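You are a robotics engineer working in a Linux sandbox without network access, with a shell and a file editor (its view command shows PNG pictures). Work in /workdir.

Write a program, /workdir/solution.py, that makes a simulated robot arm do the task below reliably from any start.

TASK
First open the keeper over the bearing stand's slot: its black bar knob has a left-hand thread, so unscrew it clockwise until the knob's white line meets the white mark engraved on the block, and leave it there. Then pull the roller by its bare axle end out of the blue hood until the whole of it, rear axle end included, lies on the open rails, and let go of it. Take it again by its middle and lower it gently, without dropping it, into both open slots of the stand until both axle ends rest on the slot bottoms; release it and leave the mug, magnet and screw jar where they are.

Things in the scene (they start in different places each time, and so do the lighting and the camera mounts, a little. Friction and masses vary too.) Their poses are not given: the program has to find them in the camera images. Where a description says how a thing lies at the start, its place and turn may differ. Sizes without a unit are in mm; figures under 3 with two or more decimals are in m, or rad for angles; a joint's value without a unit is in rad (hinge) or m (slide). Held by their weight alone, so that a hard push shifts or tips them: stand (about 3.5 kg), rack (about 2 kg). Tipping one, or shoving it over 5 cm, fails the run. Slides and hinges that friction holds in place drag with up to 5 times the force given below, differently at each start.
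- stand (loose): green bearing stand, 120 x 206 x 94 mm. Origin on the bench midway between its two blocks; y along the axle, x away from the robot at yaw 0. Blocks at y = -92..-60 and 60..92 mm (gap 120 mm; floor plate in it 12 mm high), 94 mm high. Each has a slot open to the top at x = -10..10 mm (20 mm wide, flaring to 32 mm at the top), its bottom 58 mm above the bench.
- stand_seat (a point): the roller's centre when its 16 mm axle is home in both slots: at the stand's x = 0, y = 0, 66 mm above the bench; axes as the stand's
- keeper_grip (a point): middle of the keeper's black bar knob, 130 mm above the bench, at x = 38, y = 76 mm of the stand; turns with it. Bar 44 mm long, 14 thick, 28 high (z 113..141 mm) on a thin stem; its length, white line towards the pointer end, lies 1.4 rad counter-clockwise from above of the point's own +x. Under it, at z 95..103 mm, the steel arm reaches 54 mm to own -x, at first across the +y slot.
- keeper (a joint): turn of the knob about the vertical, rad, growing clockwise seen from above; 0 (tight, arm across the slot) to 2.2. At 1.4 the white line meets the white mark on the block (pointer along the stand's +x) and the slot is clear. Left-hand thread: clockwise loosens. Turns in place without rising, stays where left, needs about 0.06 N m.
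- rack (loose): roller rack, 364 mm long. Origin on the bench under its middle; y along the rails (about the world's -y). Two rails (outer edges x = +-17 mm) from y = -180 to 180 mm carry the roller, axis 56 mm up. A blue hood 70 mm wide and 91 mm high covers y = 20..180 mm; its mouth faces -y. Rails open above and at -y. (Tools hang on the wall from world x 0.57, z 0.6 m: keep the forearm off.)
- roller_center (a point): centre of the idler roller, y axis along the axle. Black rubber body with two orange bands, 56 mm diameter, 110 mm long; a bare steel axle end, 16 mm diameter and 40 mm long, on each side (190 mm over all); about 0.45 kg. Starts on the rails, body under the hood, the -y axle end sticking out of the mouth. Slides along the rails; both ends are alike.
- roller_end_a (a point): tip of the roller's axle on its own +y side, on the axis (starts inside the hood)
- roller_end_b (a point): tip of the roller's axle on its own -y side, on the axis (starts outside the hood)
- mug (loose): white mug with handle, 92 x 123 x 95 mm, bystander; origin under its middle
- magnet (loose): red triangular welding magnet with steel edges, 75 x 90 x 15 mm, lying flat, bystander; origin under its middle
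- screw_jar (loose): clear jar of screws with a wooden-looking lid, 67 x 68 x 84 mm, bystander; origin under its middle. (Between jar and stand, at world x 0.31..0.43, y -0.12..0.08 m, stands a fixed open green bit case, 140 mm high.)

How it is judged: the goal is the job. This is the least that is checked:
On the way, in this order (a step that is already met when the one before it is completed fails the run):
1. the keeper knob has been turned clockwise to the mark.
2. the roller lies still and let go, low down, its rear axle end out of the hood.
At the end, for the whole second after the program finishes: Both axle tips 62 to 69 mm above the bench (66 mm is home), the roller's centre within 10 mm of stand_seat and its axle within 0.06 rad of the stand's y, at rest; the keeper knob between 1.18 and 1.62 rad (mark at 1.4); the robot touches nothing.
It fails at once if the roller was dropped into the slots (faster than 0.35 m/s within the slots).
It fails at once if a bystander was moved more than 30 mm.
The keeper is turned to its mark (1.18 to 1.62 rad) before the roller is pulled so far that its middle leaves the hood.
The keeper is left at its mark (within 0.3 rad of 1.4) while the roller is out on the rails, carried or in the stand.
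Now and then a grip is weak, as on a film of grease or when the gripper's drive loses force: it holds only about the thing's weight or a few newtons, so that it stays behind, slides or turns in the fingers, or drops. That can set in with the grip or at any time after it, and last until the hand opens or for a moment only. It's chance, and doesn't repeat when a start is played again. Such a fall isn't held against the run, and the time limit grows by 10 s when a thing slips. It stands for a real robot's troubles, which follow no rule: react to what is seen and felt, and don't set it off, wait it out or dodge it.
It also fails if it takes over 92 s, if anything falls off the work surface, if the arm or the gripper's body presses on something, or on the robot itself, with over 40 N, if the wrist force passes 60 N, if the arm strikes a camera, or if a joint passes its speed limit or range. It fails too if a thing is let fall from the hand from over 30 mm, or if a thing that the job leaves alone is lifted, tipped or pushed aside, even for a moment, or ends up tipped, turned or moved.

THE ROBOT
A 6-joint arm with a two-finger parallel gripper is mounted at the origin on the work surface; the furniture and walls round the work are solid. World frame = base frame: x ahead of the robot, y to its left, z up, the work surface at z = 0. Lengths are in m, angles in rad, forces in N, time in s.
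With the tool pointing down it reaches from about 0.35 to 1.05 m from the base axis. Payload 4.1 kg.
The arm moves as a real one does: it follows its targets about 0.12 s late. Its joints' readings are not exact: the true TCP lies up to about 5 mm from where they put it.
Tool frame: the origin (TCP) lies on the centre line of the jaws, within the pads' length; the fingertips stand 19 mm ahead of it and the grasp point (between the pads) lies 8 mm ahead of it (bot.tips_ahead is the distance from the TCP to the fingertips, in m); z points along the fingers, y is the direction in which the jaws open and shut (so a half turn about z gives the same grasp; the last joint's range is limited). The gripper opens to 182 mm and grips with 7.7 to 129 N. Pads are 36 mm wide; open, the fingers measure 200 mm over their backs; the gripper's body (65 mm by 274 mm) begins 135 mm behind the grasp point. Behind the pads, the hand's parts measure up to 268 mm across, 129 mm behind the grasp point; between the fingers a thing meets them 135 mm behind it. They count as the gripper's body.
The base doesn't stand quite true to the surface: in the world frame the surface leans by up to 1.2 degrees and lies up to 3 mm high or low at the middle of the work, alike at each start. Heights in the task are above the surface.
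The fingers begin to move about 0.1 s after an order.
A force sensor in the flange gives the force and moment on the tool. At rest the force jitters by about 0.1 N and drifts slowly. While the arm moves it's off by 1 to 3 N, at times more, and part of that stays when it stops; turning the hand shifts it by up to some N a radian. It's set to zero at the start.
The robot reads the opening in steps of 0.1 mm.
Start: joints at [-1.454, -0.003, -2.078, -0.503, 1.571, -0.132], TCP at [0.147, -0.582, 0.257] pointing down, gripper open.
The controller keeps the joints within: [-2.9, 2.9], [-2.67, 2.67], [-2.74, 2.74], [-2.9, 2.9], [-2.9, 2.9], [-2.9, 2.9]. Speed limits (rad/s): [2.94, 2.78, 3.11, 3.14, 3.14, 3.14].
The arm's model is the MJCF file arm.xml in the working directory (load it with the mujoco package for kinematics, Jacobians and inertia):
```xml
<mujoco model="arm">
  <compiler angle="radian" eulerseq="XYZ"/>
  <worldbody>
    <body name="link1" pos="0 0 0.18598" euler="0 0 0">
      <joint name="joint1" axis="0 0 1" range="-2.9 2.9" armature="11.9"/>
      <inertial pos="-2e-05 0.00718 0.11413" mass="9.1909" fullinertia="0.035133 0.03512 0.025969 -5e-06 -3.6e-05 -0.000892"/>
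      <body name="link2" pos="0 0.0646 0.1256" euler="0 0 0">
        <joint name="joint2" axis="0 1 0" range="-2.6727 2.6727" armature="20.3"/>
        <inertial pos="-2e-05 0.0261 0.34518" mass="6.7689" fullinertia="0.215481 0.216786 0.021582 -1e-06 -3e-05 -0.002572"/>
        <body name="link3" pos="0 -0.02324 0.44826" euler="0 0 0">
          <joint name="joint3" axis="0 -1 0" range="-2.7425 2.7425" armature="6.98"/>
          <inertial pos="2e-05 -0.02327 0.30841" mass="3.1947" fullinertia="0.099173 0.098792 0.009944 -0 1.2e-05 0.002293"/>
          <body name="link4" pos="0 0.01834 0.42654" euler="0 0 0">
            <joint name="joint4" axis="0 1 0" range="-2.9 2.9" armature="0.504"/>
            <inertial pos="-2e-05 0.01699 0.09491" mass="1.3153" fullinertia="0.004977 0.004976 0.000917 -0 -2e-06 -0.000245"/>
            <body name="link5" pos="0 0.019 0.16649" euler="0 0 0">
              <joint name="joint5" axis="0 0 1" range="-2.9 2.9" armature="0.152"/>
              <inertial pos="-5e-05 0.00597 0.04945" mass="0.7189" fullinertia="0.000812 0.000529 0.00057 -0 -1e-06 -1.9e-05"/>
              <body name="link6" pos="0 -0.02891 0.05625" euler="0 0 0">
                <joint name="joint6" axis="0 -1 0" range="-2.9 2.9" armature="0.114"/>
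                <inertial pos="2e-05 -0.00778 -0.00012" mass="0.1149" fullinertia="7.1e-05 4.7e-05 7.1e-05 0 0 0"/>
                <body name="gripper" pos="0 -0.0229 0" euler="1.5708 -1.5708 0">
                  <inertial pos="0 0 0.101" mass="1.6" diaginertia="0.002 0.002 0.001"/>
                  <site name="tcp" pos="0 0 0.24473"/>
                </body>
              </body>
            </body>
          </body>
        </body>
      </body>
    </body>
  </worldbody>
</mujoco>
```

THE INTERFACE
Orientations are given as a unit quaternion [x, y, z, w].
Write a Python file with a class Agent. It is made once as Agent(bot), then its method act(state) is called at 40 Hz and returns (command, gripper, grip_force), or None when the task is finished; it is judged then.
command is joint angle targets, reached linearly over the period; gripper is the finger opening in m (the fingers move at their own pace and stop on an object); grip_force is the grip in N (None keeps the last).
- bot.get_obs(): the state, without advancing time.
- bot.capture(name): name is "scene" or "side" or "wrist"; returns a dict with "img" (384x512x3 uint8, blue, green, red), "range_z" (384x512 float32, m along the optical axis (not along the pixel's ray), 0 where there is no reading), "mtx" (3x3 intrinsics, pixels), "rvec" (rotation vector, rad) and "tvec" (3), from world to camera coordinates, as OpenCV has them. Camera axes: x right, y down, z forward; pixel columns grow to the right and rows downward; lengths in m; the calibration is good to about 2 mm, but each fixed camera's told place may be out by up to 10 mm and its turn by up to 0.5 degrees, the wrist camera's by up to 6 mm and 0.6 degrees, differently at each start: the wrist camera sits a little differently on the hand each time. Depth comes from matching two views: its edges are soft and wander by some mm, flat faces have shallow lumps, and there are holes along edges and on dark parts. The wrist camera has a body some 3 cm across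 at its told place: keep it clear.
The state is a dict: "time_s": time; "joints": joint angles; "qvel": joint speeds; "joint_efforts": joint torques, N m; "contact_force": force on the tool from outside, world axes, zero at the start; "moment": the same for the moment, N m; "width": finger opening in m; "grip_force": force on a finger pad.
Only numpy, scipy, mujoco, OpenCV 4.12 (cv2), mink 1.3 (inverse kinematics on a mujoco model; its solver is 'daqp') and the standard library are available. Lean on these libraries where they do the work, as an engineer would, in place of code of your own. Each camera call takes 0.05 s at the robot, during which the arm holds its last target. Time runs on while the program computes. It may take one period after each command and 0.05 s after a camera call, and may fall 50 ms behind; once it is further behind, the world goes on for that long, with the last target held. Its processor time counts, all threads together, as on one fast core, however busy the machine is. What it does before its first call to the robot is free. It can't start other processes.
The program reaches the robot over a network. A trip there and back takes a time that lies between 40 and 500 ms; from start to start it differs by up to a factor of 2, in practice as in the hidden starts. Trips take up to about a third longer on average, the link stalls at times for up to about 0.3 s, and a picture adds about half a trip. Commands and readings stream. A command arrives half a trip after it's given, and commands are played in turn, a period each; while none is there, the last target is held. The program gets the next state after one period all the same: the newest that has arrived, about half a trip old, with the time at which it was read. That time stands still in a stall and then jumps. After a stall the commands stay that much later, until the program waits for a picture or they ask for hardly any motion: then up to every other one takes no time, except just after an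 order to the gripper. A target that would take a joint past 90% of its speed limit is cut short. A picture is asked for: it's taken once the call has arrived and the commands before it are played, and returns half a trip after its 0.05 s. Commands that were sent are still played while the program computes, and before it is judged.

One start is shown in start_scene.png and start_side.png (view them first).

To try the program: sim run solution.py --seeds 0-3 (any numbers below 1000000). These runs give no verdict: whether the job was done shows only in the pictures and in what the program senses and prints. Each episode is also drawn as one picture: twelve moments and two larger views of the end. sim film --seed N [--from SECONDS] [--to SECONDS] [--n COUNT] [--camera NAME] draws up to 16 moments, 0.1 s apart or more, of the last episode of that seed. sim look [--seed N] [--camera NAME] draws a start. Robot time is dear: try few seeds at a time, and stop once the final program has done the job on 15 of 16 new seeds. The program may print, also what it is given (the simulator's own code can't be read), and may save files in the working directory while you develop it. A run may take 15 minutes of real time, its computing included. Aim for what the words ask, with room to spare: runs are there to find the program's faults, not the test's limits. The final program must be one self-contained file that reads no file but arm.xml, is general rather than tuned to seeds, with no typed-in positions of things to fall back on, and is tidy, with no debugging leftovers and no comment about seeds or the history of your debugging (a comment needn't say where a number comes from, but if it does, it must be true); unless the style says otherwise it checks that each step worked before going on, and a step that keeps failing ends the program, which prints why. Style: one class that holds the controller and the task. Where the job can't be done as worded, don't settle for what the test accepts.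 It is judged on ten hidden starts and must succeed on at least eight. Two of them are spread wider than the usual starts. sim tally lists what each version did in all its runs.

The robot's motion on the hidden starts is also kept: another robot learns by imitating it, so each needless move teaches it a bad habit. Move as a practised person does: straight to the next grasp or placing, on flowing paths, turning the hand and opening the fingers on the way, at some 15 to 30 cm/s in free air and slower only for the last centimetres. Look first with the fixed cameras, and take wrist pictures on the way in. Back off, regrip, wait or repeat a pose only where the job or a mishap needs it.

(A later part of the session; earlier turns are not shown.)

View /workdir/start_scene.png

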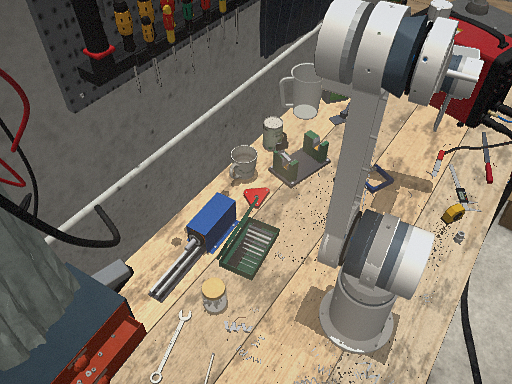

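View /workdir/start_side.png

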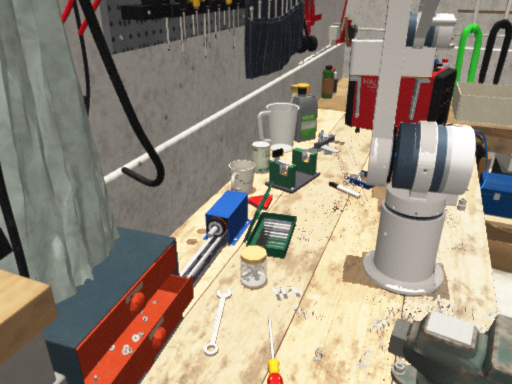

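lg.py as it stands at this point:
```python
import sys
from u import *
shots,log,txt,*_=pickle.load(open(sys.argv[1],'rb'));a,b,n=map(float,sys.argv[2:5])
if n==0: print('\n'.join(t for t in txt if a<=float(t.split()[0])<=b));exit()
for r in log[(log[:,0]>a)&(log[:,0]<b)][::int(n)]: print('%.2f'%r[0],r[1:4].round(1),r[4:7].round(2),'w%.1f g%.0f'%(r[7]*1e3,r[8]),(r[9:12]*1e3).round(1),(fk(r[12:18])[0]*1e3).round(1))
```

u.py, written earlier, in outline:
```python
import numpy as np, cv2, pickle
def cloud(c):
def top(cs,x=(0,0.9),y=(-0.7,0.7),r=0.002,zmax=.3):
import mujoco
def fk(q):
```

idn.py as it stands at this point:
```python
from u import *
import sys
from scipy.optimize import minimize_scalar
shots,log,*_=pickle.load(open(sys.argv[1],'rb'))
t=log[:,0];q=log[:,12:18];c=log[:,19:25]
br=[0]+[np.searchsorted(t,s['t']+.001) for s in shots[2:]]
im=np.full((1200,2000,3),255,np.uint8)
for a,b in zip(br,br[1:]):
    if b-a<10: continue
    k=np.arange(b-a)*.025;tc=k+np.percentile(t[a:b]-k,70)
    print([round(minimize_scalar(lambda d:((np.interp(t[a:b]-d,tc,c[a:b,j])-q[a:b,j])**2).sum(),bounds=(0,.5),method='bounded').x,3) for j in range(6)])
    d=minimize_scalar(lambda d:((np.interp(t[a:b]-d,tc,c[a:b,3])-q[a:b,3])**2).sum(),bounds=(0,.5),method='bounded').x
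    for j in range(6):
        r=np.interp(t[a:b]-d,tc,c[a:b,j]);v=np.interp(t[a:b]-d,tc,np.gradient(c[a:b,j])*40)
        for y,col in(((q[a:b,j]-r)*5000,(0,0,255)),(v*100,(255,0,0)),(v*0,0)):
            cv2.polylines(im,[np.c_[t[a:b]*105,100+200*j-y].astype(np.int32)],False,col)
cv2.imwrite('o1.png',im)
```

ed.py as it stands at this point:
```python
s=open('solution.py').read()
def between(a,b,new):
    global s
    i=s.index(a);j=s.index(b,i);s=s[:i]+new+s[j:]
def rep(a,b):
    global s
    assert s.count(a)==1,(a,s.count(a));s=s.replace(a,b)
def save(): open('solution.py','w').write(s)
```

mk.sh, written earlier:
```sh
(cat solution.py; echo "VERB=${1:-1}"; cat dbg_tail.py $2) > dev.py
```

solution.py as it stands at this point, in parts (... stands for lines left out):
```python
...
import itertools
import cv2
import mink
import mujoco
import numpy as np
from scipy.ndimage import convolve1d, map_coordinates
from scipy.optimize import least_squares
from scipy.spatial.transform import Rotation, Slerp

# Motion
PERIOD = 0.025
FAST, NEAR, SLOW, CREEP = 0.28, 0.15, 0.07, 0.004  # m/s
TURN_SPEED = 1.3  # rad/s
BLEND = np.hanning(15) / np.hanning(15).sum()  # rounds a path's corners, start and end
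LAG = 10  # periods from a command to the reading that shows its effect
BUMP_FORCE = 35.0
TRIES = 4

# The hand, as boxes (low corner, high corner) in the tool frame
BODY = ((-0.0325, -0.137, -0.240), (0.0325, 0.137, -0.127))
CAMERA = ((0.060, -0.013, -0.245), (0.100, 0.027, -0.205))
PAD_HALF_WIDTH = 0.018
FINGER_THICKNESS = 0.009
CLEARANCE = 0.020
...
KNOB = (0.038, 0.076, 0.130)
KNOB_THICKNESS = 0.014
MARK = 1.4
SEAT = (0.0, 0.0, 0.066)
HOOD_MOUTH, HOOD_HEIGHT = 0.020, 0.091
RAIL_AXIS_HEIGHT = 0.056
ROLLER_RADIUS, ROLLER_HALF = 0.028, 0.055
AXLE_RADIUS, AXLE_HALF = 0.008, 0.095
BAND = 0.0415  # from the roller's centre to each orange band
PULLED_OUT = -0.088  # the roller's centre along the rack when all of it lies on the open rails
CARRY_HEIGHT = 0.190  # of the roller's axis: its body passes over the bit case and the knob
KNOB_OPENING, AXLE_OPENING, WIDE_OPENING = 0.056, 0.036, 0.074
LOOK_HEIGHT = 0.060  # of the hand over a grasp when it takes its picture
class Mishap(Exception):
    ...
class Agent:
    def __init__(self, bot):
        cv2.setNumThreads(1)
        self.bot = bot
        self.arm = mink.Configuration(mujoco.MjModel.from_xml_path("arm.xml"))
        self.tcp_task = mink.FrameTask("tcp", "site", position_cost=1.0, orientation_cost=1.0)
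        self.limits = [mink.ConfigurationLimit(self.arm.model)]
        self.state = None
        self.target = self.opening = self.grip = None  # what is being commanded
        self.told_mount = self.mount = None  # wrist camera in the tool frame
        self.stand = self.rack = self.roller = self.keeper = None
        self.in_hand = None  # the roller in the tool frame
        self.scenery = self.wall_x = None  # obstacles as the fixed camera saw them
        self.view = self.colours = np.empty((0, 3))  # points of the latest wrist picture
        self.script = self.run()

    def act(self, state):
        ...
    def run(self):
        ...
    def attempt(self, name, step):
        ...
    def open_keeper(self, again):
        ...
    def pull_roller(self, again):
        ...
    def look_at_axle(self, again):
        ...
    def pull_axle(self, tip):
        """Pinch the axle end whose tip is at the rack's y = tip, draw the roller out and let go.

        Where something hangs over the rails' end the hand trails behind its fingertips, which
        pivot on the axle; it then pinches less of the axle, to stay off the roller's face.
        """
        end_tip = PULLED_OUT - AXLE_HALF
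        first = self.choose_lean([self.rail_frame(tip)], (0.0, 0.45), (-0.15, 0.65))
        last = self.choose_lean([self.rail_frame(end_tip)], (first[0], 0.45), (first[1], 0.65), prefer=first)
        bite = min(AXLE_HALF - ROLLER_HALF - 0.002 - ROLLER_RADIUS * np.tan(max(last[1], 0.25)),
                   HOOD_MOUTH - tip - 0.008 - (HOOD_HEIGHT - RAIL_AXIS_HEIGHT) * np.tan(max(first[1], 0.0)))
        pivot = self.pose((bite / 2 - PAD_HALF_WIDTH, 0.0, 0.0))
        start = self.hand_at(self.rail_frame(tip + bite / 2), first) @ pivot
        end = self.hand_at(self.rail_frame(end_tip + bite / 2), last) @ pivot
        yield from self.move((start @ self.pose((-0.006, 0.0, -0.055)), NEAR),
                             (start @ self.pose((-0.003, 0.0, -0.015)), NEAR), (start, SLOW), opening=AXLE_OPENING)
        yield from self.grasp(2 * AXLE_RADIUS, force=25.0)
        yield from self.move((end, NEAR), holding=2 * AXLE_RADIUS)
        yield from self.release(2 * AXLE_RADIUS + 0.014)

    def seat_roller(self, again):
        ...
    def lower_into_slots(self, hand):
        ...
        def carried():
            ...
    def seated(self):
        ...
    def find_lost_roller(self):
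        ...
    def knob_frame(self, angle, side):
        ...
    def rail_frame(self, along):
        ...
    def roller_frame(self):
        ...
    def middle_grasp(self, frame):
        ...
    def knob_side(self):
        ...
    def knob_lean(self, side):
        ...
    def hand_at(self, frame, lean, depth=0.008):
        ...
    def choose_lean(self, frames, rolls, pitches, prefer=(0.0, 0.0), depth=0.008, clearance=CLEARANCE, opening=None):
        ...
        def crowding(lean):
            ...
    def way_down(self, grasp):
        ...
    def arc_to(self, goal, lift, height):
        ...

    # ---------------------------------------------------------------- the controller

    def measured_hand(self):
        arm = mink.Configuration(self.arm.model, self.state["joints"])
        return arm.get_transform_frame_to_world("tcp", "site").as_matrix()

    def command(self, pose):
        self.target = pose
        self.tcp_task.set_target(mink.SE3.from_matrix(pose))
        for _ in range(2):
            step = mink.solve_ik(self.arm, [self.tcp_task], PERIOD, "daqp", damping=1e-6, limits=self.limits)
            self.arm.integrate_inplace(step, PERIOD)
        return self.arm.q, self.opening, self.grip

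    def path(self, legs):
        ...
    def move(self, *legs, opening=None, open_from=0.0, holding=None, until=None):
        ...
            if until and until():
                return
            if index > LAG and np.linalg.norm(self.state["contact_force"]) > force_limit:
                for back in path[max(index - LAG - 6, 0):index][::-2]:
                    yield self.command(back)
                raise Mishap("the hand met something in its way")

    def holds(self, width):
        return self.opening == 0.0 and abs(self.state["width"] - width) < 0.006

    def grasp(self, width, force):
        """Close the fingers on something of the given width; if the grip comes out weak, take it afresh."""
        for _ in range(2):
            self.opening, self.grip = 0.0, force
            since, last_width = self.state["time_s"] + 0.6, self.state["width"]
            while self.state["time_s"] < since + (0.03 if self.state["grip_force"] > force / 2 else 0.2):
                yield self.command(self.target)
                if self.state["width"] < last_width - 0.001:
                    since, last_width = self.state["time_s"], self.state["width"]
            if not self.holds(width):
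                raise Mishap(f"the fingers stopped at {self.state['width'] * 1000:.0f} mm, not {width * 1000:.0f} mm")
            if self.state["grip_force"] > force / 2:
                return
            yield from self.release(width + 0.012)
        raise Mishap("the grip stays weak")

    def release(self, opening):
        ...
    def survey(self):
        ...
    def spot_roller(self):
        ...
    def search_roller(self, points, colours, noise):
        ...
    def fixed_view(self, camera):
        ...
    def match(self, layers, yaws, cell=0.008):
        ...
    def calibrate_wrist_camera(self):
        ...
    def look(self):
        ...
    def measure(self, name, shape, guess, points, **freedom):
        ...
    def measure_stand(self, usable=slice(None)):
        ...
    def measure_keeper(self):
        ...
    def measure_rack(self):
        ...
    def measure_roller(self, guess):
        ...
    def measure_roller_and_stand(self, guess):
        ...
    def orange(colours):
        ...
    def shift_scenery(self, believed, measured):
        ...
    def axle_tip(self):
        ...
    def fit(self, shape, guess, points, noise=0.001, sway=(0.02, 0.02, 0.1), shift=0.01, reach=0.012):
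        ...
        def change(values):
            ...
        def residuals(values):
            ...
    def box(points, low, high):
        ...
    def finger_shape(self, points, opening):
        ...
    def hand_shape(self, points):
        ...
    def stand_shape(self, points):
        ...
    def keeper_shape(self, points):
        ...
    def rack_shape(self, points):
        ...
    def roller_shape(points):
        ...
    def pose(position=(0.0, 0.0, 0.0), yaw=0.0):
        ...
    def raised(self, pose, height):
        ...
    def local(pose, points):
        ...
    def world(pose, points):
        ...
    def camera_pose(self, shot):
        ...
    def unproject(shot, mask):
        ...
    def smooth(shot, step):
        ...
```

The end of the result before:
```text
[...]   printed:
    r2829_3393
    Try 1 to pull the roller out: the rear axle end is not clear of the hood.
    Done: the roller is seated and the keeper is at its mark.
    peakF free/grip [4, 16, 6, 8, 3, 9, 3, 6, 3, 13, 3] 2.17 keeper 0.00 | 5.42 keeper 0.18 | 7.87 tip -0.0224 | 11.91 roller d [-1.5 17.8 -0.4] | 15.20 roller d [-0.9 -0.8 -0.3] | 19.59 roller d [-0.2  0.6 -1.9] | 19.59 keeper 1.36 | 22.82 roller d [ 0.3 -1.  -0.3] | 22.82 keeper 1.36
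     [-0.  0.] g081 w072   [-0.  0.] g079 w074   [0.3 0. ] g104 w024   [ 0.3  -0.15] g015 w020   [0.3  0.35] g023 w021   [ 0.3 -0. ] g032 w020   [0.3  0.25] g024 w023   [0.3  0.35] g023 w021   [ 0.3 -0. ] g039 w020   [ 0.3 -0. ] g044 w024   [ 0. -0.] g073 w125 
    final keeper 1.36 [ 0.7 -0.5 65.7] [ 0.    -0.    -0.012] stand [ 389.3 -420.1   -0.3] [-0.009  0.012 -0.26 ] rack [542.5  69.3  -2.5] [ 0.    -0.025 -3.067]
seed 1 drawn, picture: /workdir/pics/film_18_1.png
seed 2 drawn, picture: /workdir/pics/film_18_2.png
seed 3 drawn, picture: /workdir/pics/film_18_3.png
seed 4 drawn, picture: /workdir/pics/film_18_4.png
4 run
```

```bash
cd /workdir; python lg.py data/r2829_3393.pkl 8.6 11.5 3; echo; python lg.py data/r3061_3331.pkl 8.6 11.5 3; sim film --seed 4 --from 8.8 --to 11.5 --n 16 --camera wrist;cp $(ls -t pics/part* | head -1) o2.png
```

View /workdir/o2.png

```text
8.62 [-0.6  0.  -1.2] [ 0.24  0.57 -0.01] w36.0 g0 [539.2  88.2  68.8] [527.9  97.1  86.8]
8.69 [ 0.4  0.9 -1.4] [ 0.26  0.52 -0.02] w36.0 g0 [540.6  86.6  64.3] [529.   97.1  76.5]
8.77 [ 0.4  1.4 -1.2] [0.28 0.48 0.  ] w36.0 g0 [541.5  85.6  61.4] [530.8  96.5  68.8]
8.84 [-0.7  1.1 -1.3] [ 0.27  0.54 -0.01] w36.0 g0 [541.8  85.2  60.3] [532.5  94.8  63.6]
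8.92 [-0.2  1.2 -1. ] [ 0.26  0.51 -0.01] w36.0 g0 [541.8  85.2  60.2] [535.   92.6  60.6]
8.99 [-0.   1.  -1.2] [ 0.26  0.49 -0.01] w36.0 g0 [541.8  85.2  60.2] [537.6  90.4  59.6]
9.07 [-0.2  1.  -0.5] [ 0.26  0.5  -0.  ] w36.0 g0 [541.8  85.2  60.2] [539.5  88.6  59.9]
9.14 [0.1 0.5 0.2] [ 0.25  0.5  -0.01] w29.1 g0 [541.8  85.2  60.2] [540.7  87.1  60.6]
9.22 [1.6 1.8 1. ] [0.42 0.24 0.09] w15.5 g25 [541.8  85.2  60.2] [541.4  86.4  61. ]
9.28 [-0.4  1.6 -2.5] [0.51 0.7  0.02] w15.5 g25 [541.8  85.3  60.2] [541.7  86.1  61.1]
9.36 [-0.4  1.6 -1.7] [0.5  0.64 0.05] w15.5 g25 [541.7  87.4  60.2] [541.7  85.8  61. ]
9.44 [-1.3  2.1  3.6] [0.35 0.48 0.06] w15.5 g25 [541.2  93.8  60.3] [541.9  85.7  60.8]
9.52 [-2.3  1.5  2.7] [ 0.28  0.81 -0.04] w15.5 g25 [540.4 103.9  60.4] [542.   85.7  60.9]
9.59 [-1.1 -3.1  5.3] [-0.72  0.24 -0.26] w15.5 g25 [539.5 115.1  60.5] [541.9  88.8  60.4]
9.67 [-0.2 -1.7  5.2] [-0.57  0.27 -0.21] w15.5 g25 [538.6 126.3  60.6] [541.4  97.3  59.5]
9.74 [-2.1 -2.2  3.2] [-0.42  0.85 -0.24] w15.5 g25 [537.8 137.5  60.7] [541.1 107.2  59.4]
9.82 [-1.5 -1.9  1. ] [-0.38  0.83 -0.21] w15.5 g25 [536.9 148.7  60.8] [540.7 117.6  59.7]
9.89 [-3.4 -2.3  2.1] [-0.42  0.85 -0.19] w15.5 g25 [536.  160.   60.9] [539.9 128.1  59.6]
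9.97 [-2.3 -2.9  2.6] [-0.67  0.74 -0.19] w15.5 g25 [535.2 171.2  61. ] [538.8 138.5  59.7]
10.04 [-2.5 -1.3 -1.4] [-0.65  0.59 -0.15] w15.5 g25 [534.3 182.4  61.1] [537.7 148.9  60.1]
10.12 [-1.5 -0.8 -1.4] [-0.73  0.66 -0.13] w15.5 g25 [533.4 193.6  61.2] [536.7 159.4  60.4]
10.19 [-1.2  0.3 -0.3] [-0.75  0.68 -0.16] w15.5 g25 [532.6 204.8  61.4] [536.6 169.9  61. ]
10.27 [-2.3 -1.1  0.9] [-0.87  0.86 -0.15] w15.5 g25 [531.7 216.   61.5] [536.2 180.3  61.1]
10.34 [-3.7 -3.3  4.2] [-0.99  0.99 -0.19] w15.5 g25 [530.8 227.   61.6] [535.9 191.   61.4]
10.42 [-4.9 -1.9  5.3] [-0.92  1.06 -0.12] w15.5 g25 [530.2 235.8  61.6] [535.3 202.4  61.6]
10.49 [-4.9 -2.7  5. ] [-0.83  0.99 -0.06] w15.5 g25 [529.8 240.2  61.7] [534.6 213.4  61.7]
10.57 [-3.2 -1.9  4.9] [-0.78  0.9  -0.  ] w15.5 g25 [529.8 241.1  61.7] [533.9 222.8  61.3]
10.64 [-3.6 -2.3  5.7] [-0.77  0.78  0.05] w15.5 g25 [529.8 241.1  61.7] [533.3 228.7  60.9]
10.72 [-3.4 -2.7  5.3] [-0.88  0.78  0.03] w15.5 g25 [529.8 241.1  61.7] [533.1 231.2  60.7]
10.79 [-0.4 -0.7 -2. ] [-0.71  0.45  0.01] w18.2 g0 [529.8 241.1  61.7] [533.  232.1  60.8]
10.87 [-0.5 -0.1 -1. ] [-0.67  0.42  0.  ] w27.3 g0 [529.6 241.   62.2] [532.6 233.4  61. ]
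10.94 [ 0.3  0.5 -1. ] [-0.64  0.4   0.  ] w29.4 g0 [528.8 240.   65.3] [531.9 235.4  61.2]
11.02 [ 0.1  0.5 -0.8] [-0.63  0.42  0.02] w29.9 g0 [526.9 237.6  72.5] [531.1 237.2  61.3]
11.09 [ 0.2  0.5 -1.2] [-0.63  0.39  0.01] w29.9 g0 [524.4 234.4  82.5] [531.5 238.2  63.3]
11.17 [ 0.8  0.1 -2.1] [-0.7   0.35 -0.03] w29.9 g0 [521.7 231.1  92.9] [531.6 238.5  68.8]
11.24 [-0.5  0.2 -1.7] [-0.68  0.39 -0.  ] w29.9 g0 [519.1 227.6 103.1] [529.4 238.7  78.4]
11.32 [-0.7  0.8 -2.1] [-0.62  0.42  0.02] w36.8 g0 [518.1 221.6 111.4] [526.1 237.9  89.7]
11.39 [-1.1  0.6 -1.8] [-0.67  0.43  0.01] w53.1 g0 [520.5 210.  115.3] [523.5 235.2 101. ]
11.47 [-0.   1.1 -1.1] [-0.5   0.47  0.05] w68.6 g0 [526.  193.7 115.3] [521.9 231.8 111.3]

8.62 [-0.8  0.7 -1.2] [ 0.02  0.15 -0.02] w36.0 g0 [508.8 140.1  65.4] [506.3 146.5  81.5]
8.69 [-1.1 -0.4 -1. ] [ 0.    0.15 -0.01] w36.0 g0 [509.  139.5  62.9] [506.2 146.5  73.3]
8.77 [-0.5 -0.1 -0.3] [ 0.01  0.16 -0.01] w36.0 g0 [509.  139.4  62.2] [506.3 146.5  67.6]
8.84 [-0.9 -0.3  0.2] [ 0.04  0.17 -0.01] w36.0 g0 [509.  139.4  62.1] [506.6 146.2  64. ]
8.92 [-1.9  0.2 -0.3] [ 0.02  0.16 -0.02] w36.0 g0 [509.  139.4  62.1] [507.1 144.8  62.3]
8.98 [-1.2 -0.1 -0.2] [-0.01  0.15 -0.02] w36.0 g0 [509.  139.4  62.1] [507.9 143.1  62.3]
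9.06 [-0.6 -0.3 -0. ] [ 0.01  0.15 -0.01] w29.1 g0 [509.  139.4  62.1] [508.5 141.8  62.5]
9.14 [0.4 0.5 1.3] [ 0.25 -0.23  0.09] w15.3 g25 [509.  139.4  62.1] [509.  140.9  62.7]
9.21 [ 0.   0.5 -0.3] [ 0.23 -0.08  0.1 ] w15.3 g25 [509.  139.5  62.1] [509.1 140.4  62.7]
9.28 [-0.   0.9 -1. ] [ 0.23 -0.04  0.09] w15.3 g25 [509.  141.6  62.1] [509.2 140.1  62.7]
9.37 [-0.1  0.7 -1. ] [ 0.23 -0.03  0.1 ] w15.3 g25 [509.1 148.   62.2] [509.2 139.9  62.7]
9.44 [-1.1 -0.5 -1.4] [-0.05  0.21 -0.02] w15.3 g25 [509.1 158.2  62.4] [509.8 139.9  63. ]
9.52 [-1.8 -2.7 -1.4] [-0.58  0.39 -0.17] w15.3 g25 [509.1 169.4  62.6] [510.4 142.2  63.5]
9.59 [-1.9 -0.8  0.1] [-0.5   0.38 -0.12] w15.3 g25 [509.2 180.6  62.7] [510.4 150.6  63.6]
9.67 [-0.5 -2.3 -0.2] [-0.69  0.28 -0.07] w15.3 g25 [509.2 191.9  62.9] [510.4 160.6  63.6]
9.73 [-3.2 -3.2  5.3] [-0.92  0.79 -0.1 ] w15.3 g25 [509.3 203.1  63.1] [510.5 170.1  63.6]
9.82 [-3.5 -3.6  7.5] [-0.93  1.01 -0.08] w15.3 g25 [509.3 214.4  63.2] [510.6 182.5  63.7]
9.89 [-5.1 -4.   7. ] [-0.93  1.11 -0.06] w15.3 g25 [509.3 225.6  63.4] [510.6 193.8  63.9]
9.96 [-6.  -3.9  6.6] [-0.89  1.18 -0.02] w15.3 g25 [509.4 236.9  63.6] [510.7 203.9  64. ]
10.04 [-4.7 -4.2  8.2] [-0.85  1.27  0.01] w15.3 g25 [509.4 248.1  63.7] [510.8 216.5  64.2]
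10.12 [-6.  -4.5  8.6] [-0.78  1.33  0.05] w15.5 g25 [509.5 259.4  63.9] [510.9 227.6  64.4]
10.19 [-5.2 -2.7  7.6] [-0.8   1.11  0.1 ] w15.5 g25 [509.5 270.6  64.1] [511.  238.6  64.5]
10.26 [-3.8 -4.1  6. ] [-0.89  0.99  0.08] w15.3 g25 [509.6 281.4  64.2] [511.3 248.1  64.6]
10.33 [-3.7 -4.4  5.4] [-0.8   0.95  0.15] w15.3 g25 [509.6 289.2  64.3] [511.3 258.7  64.5]
10.42 [-3.2 -4.   7.3] [-0.59  0.18 -0.05] w15.3 g25 [509.6 292.5  64.4] [510.  269.8  63.7]
10.49 [ 5.2 -4.6 10.6] [-0.33 -1.67 -0.61] w15.5 g25 [509.6 293.   64.4] [508.5 277.7  62.5]
10.57 [ 3.5 -3.9  8.5] [-0.33 -1.35 -0.56] w15.5 g25 [509.6 293.   64.4] [507.6 282.5  60.8]
10.64 [ 2.5 -4.9  9.1] [-0.4  -0.98 -0.47] w15.5 g25 [509.6 293.   64.4] [507.4 284.6  60.1]
10.72 [-1.  -1.7 -2.3] [-0.95  0.39  0.01] w19.5 g0 [509.6 293.   64.4] [507.3 285.3  60.3]
10.79 [-1.1 -1.2 -2.1] [-0.93  0.41  0.02] w27.7 g0 [509.5 292.7  64.8] [507.1 285.8  60.5]
10.87 [-1.1 -1.7 -1.8] [-0.96  0.36 -0.01] w29.5 g0 [508.8 291.2  67.7] [507.9 286.5  61.2]
10.94 [-0.4 -0.8 -1.4] [-0.88  0.33 -0.01] w29.9 g0 [507.1 287.5  74.5] [508.8 287.9  62.1]
11.02 [-0.8 -1.4 -1.8] [-0.92  0.34 -0.01] w29.9 g0 [504.8 282.6  83.8] [509.3 288.8  64. ]
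11.09 [-0.7 -1.7 -3.2] [-0.99  0.32 -0.05] w29.9 g0 [502.4 277.4  93.5] [510.1 289.4  68.9]
11.17 [-0.6 -0.3 -2.3] [-0.86  0.36  0.02] w29.9 g0 [500.1 272.1 103. ] [508.5 289.3  77.7]
11.24 [-0.9  0.2 -1.8] [-0.9   0.38  0.01] w30.9 g0 [498.8 265.4 110.9] [505.8 286.2  88. ]
11.32 [-1.   1.1 -1.1] [-0.89  0.37  0.02] w43.6 g0 [499.5 255.5 114.8] [503.3 281.2  98.3]
11.39 [-1.1 -0.9 -1.7] [-0.78  0.4   0.07] w61.1 g0 [502.1 242.9 115.4] [500.6 276.4 107. ]
11.47 [ 0.3 -0.1 -1. ] [-0.66  0.28  0.03] w71.3 g0 [505.3 229.4 114.9] [498.7 267.5 111. ]
picture: /workdir/pics/part_2_4.png
```

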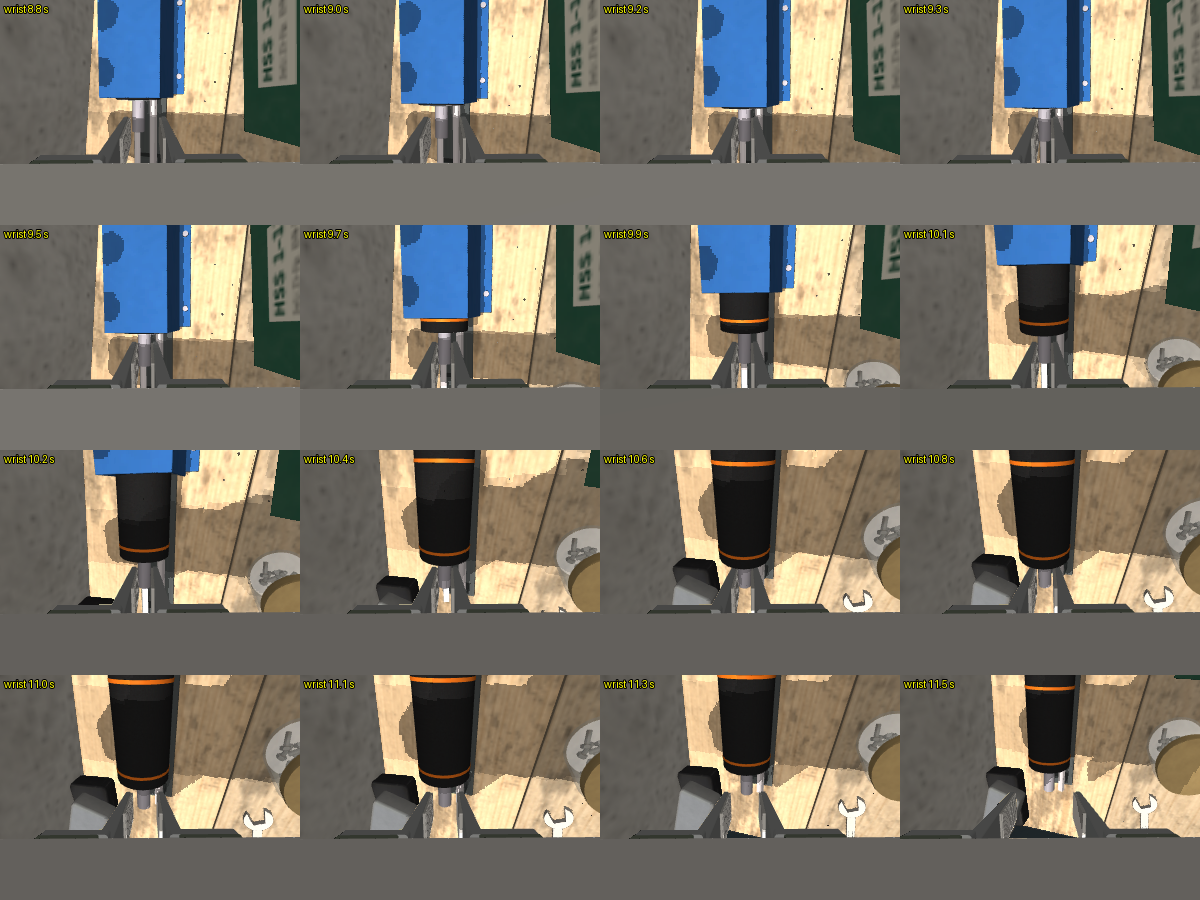

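```bash
cd /workdir; cat > idn.py <<'E'
from u import *
import u,sys
from scipy.optimize import least_squares
from scipy.ndimage import gaussian_filter1d as gf
from scipy.signal import lfilter
ims=[]
for f in sys.argv[1:]:
  shots,log,*_=pickle.load(open(f,'rb'))
  t=log[:,0];q=log[:,12:18];c=log[:,19:25]
  br=[0]+[np.searchsorted(t,s['t']+.001) for s in shots[2:]]
  segs=[(a,b) for a,b in zip(br,br[1:]) if b-a>10]
  def model(x,full=False):
    R=[];O=[]
    for (a,b),d in zip(segs,x[13:]):
        k=np.arange(b-a)*.025;tc=k+np.percentile(t[a:b]-k,70);al=np.exp(-.025/x[12]);cf=lfilter([1-al],[1,-al],c[a:b]-c[a],axis=0)+c[a]
        r=np.array([np.interp(t[a:b]-d,tc,cf[:,j]) for j in range(6)]).T;v=np.array([np.interp(t[a:b]-d,tc,np.gradient(cf[:,j])*40) for j in range(6)]).T
        e=r-q[a:b];w=abs(np.gradient(q[a:b],axis=0))*40>.04;w[:12]=0
        R.append(((e-x[:6]*np.tanh(v/.02)-x[6:12]*v)*w).ravel());O.append((t[a:b],e,v))
    return O if full else np.r_[np.concatenate(R),x[9]*10]
  s=least_squares(model,np.r_[[.005]*6,[0]*6,.04,[.15]*len(segs)],loss='soft_l1',f_scale=.001);s=least_squares(model,s.x,loss='cauchy',f_scale=.001);print(f,s.x[:6],s.x[6:12],s.x[12:])
  im=np.full((900,2000,3),255,np.uint8)
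  for tt,e,v in model(s.x,True):
    for j in range(6):
        for y,col in((e[:,j]*3000,(0,0,255)),(v[:,j]*80,(255,0,0)),(tt*0,0)): cv2.polylines(im,[np.c_[tt*88,75+150*j-y].astype(np.int32)],False,col)
  ims.append(im)
cv2.imwrite('o1.png',np.vstack(ims[:2]))
E
python idn.py data/r{2829_3393,3061_3331,2668_3306,2754_3432,3039_3528}.pkl
```

View /workdir/o1.png

```text
data/r2829_3393.pkl [0.0068 0.0004 0.0079 0.0056 0.0079 0.0035] [0.0161 0.0126 0.0139 0.     0.0018 0.0049] [0.0625 0.1198 0.1179 0.1233 0.1267 0.1276 0.1286 0.1267]
data/r3061_3331.pkl [ 0.0107  0.0006  0.0065  0.0054 -0.0011  0.0057] [ 0.009   0.0084  0.0194  0.      0.011  -0.0091] [0.0631 0.1257 0.1479 0.1458 0.1432 0.1449 0.1446 0.1436]
data/r2668_3306.pkl [ 0.0009 -0.0008  0.0025  0.0043  0.0003  0.0048] [ 0.0078  0.0105  0.0051  0.      0.006  -0.0093] [0.042  0.1697 0.17   0.1722 0.1605 0.1621 0.2844]
data/r2754_3432.pkl [-0.002   0.0001  0.0026  0.0056 -0.0015 -0.    ] [ 0.0295  0.0093  0.011  -0.      0.0086  0.0099] [0.0656 0.1159 0.1142 0.1239 0.125  0.1601 0.1252]
data/r3039_3528.pkl [ 0.0047 -0.0036 -0.0003  0.0049 -0.0046  0.0005] [0.0194 0.0305 0.0359 0.     0.0306 0.0149] [0.0685 0.1069 0.1811 0.1202 0.1121 0.1234 0.2303]
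```

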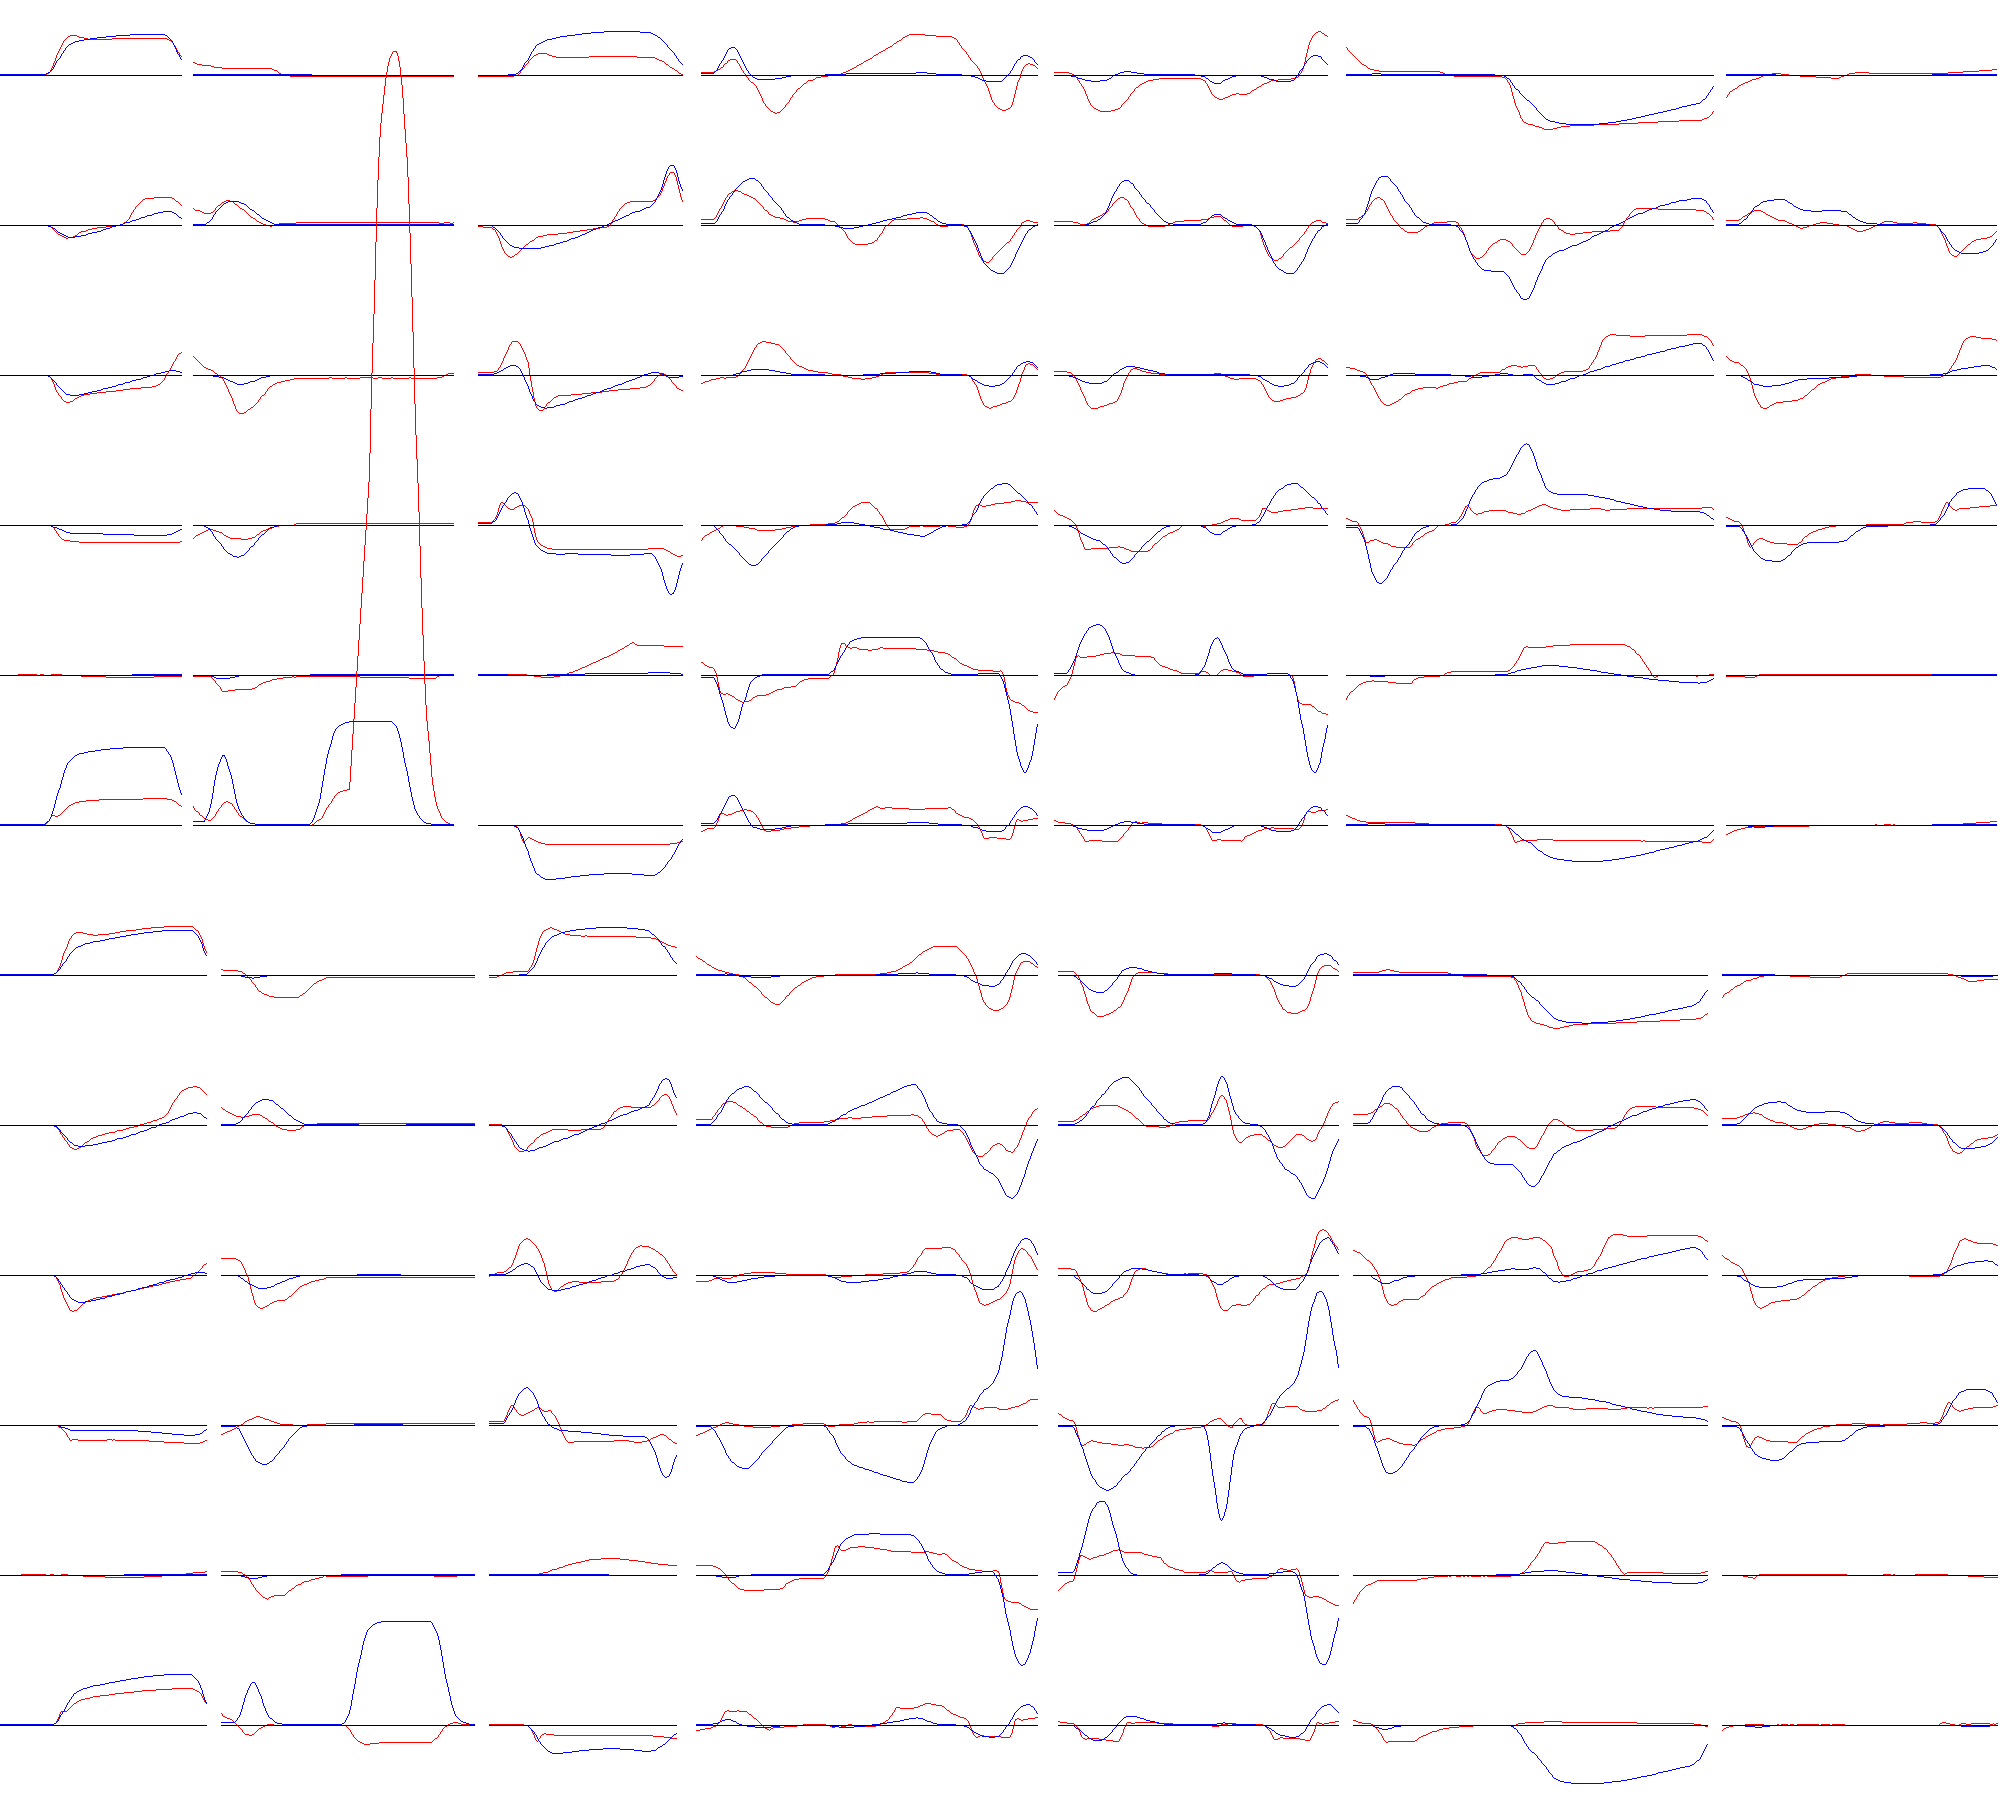

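```bash
cd /workdir; cat > xt.py <<'E'
from u import *
import sys
im=np.full((200*(len(sys.argv)-1),1800,3),255,np.uint8)
for n,f in enumerate(sys.argv[1:]):
  shots,log,*_=pickle.load(open(f,'rb'));P=log[:,9:12];e=[]
  for i in range(len(log)):
    p=fk(log[i,12:18])[0];k=np.linspace(max(i-25,0),i,200);Q=np.array([np.interp(k,np.arange(len(P)),P[:,j]) for j in range(3)]).T;e.append(np.linalg.norm(Q-p,axis=1).min()*1e3)
  e=np.array(e);br=[0]+[np.searchsorted(log[:,0],s['t']+.001) for s in shots[2:]]
  print(f,'rms %.1f'%np.sqrt((e**2).mean()),[round(float(e[a:b].max()),1) for a,b in zip(br,br[1:]) if b>a])
E
F=$(echo data/r{2829_3393,3061_3331}.pkl); python xt.py $F
python - <<'E'
from ed import *
rep("BUMP_FORCE = 35.0","FRICTION_LEAD = np.array([0.0105, 0.004, 0.009, 0.0055, 0.008, 0.005])  # rad by which a moving joint trails\nBUMP_FORCE = 35.0")
rep('''        for _ in range(2):
            step = mink''','''        before = self.arm.q
        for _ in range(2):
            step = mink''')
rep('''        return self.arm.q, self.opening, self.grip''','''        speed = (self.arm.q - before) / PERIOD
        moving = np.sign(speed) * np.clip((np.abs(speed) - 0.005) / 0.015, 0.0, 1.0)
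        self.lead += 0.5 * (FRICTION_LEAD * moving - self.lead)
        return self.arm.q + self.lead, self.opening, self.grip''')
rep('''    def command(self, pose):
''','''    def command(self, pose):
        """This period's command for a tool pose, leading each moving joint to make up for its friction."""
''')
rep("        self.state = None\n","        self.lead = np.zeros(6)\n        self.state = None\n")
rep('''    def holds(self''','''    def arrive(self):
        """Give the hand, which follows late, a moment to reach its target."""
        for _ in range(2 * LAG):
            if np.linalg.norm((self.measured_hand() - self.target)[:3, 3]) < 0.004:
                return
            yield self.command(self.target)

    def holds(self''')
rep("        yield from self.release(2 * AXLE","        yield from self.arrive()\n        yield from self.release(2 * AXLE")
save()
E
sh mk.sh 0; sim run dev.py --seeds 1,4;python xt.py $F
```

```text
data/r2829_3393.pkl rms 3.5 [5.2, 7.5, 6.9, 10.9, 6.9, 10.2, 7.7]
data/r3061_3331.pkl rms 3.9 [4.3, 8.6, 7.5, 6.7, 13.5, 11.0, 7.2]
seed 1: ran (20.28 s, 0.26 s of it while the program computed)
  peaks (forces smoothed over 0.04 s; joint_speed as a share of its limit): {'wrist_N': 26.31, 'joint_speed': 0.53}
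  printed:
    r3061_3331
    HIGH 17.6917 [-10.387    8.3668  27.718 ]
    Done: the roller is seated and the keeper is at its mark.
    peakF free/grip [3, 23, 7, 6, 4, 31, 3] 2.49 keeper 0.00 | 5.55 keeper 0.08 | 7.83 tip -0.0221 | 11.97 roller d [ 1.  -0.  -0.4] | 16.17 roller d [ 0.5 -0.4  2.3] | 16.17 keeper 1.36 | 18.96 roller d [-0.8  3.9 -0.4] | 18.96 keeper 1.36
     [-0.  0.] g123 w084   [-0.  0.] g118 w082   [0.1 0. ] g063 w025   [0.1 0. ] g052 w023   [0.25 0.55] g020 w038   [0.1  0.15] g028 w022   [0.1  0.15] g030 w025   [0.   0.15] g081 w089 
    final keeper 1.36 [-1.3  4.9 65.6] [ 0.002 -0.001 -0.012] stand [ 418.2 -341.5   -0.4] [-0.004  0.012  0.266] rack [509.5 116.4  -2.1] [ 0.002 -0.016  3.127]
seed 4: ran (25.77 s, 0.32 s of it while the program computed)
  peaks (forces smoothed over 0.04 s; joint_speed as a share of its limit): {'wrist_N': 23.81, 'joint_speed': 0.43}
  printed:
    r2829_3393
    HIGH 3.3917 [-17.8608  18.5613  20.3308]
    Try 1 to seat the roller: the roller caught on the stand.
    Try 2 to seat the roller: the roller caught on the stand.
    Done: the roller is seated and the keeper is at its mark.
    peakF free/grip [4, 33, 7, 10, 4, 27, 4] 2.17 keeper 0.00 | 5.51 keeper 0.18 | 7.95 tip -0.0229 | 12.01 roller d [ 0.8  3.5 -0.4] | 16.35 roller d [0.7 0.2 0.8] | 16.35 keeper 1.38 | 18.89 roller d [ 0.6 -0.2  1.2] | 18.89 keeper 1.38 | 21.68 roller d [-0.1 -0.   0.1] | 21.68 keeper 1.38 | 24.45 roller d [-0.5  0.7 -0.2] | 24.45 keeper 1.38
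     [-0.  0.] g081 w072   [-0.  0.] g079 w074   [0.3 0. ] g104 w024   [ 0.3  -0.15] g014 w021   [0.3  0.35] g023 w022   [ 0.3 -0. ] g027 w021   [ 0.3 -0. ] g044 w025   [ 0. -0.] g072 w125   [ 0.     -0.0002] gap -0.029 w124   [0.3    0.0192] gap -0.023 w168 
    final keeper 1.38 [-0.8  0.9 65.7] [-0.002  0.001  0.006] stand [ 386.8 -418.3   -0.5] [-0.008  0.013 -0.258] rack [540.6  70.   -2.7] [ 0.    -0.023 -3.067]
seed 1 drawn, picture: /workdir/pics/film_20_1.png
seed 4 drawn, picture: /workdir/pics/film_20_4.png
2 run
data/r2829_3393.pkl rms 3.3 [2.9, 3.4, 9.0, 6.0, 5.8, 4.8, 7.3, 7.8]
data/r3061_3331.pkl rms 4.2 [3.4, 3.8, 9.2, 8.2, 7.2, 5.6]
```

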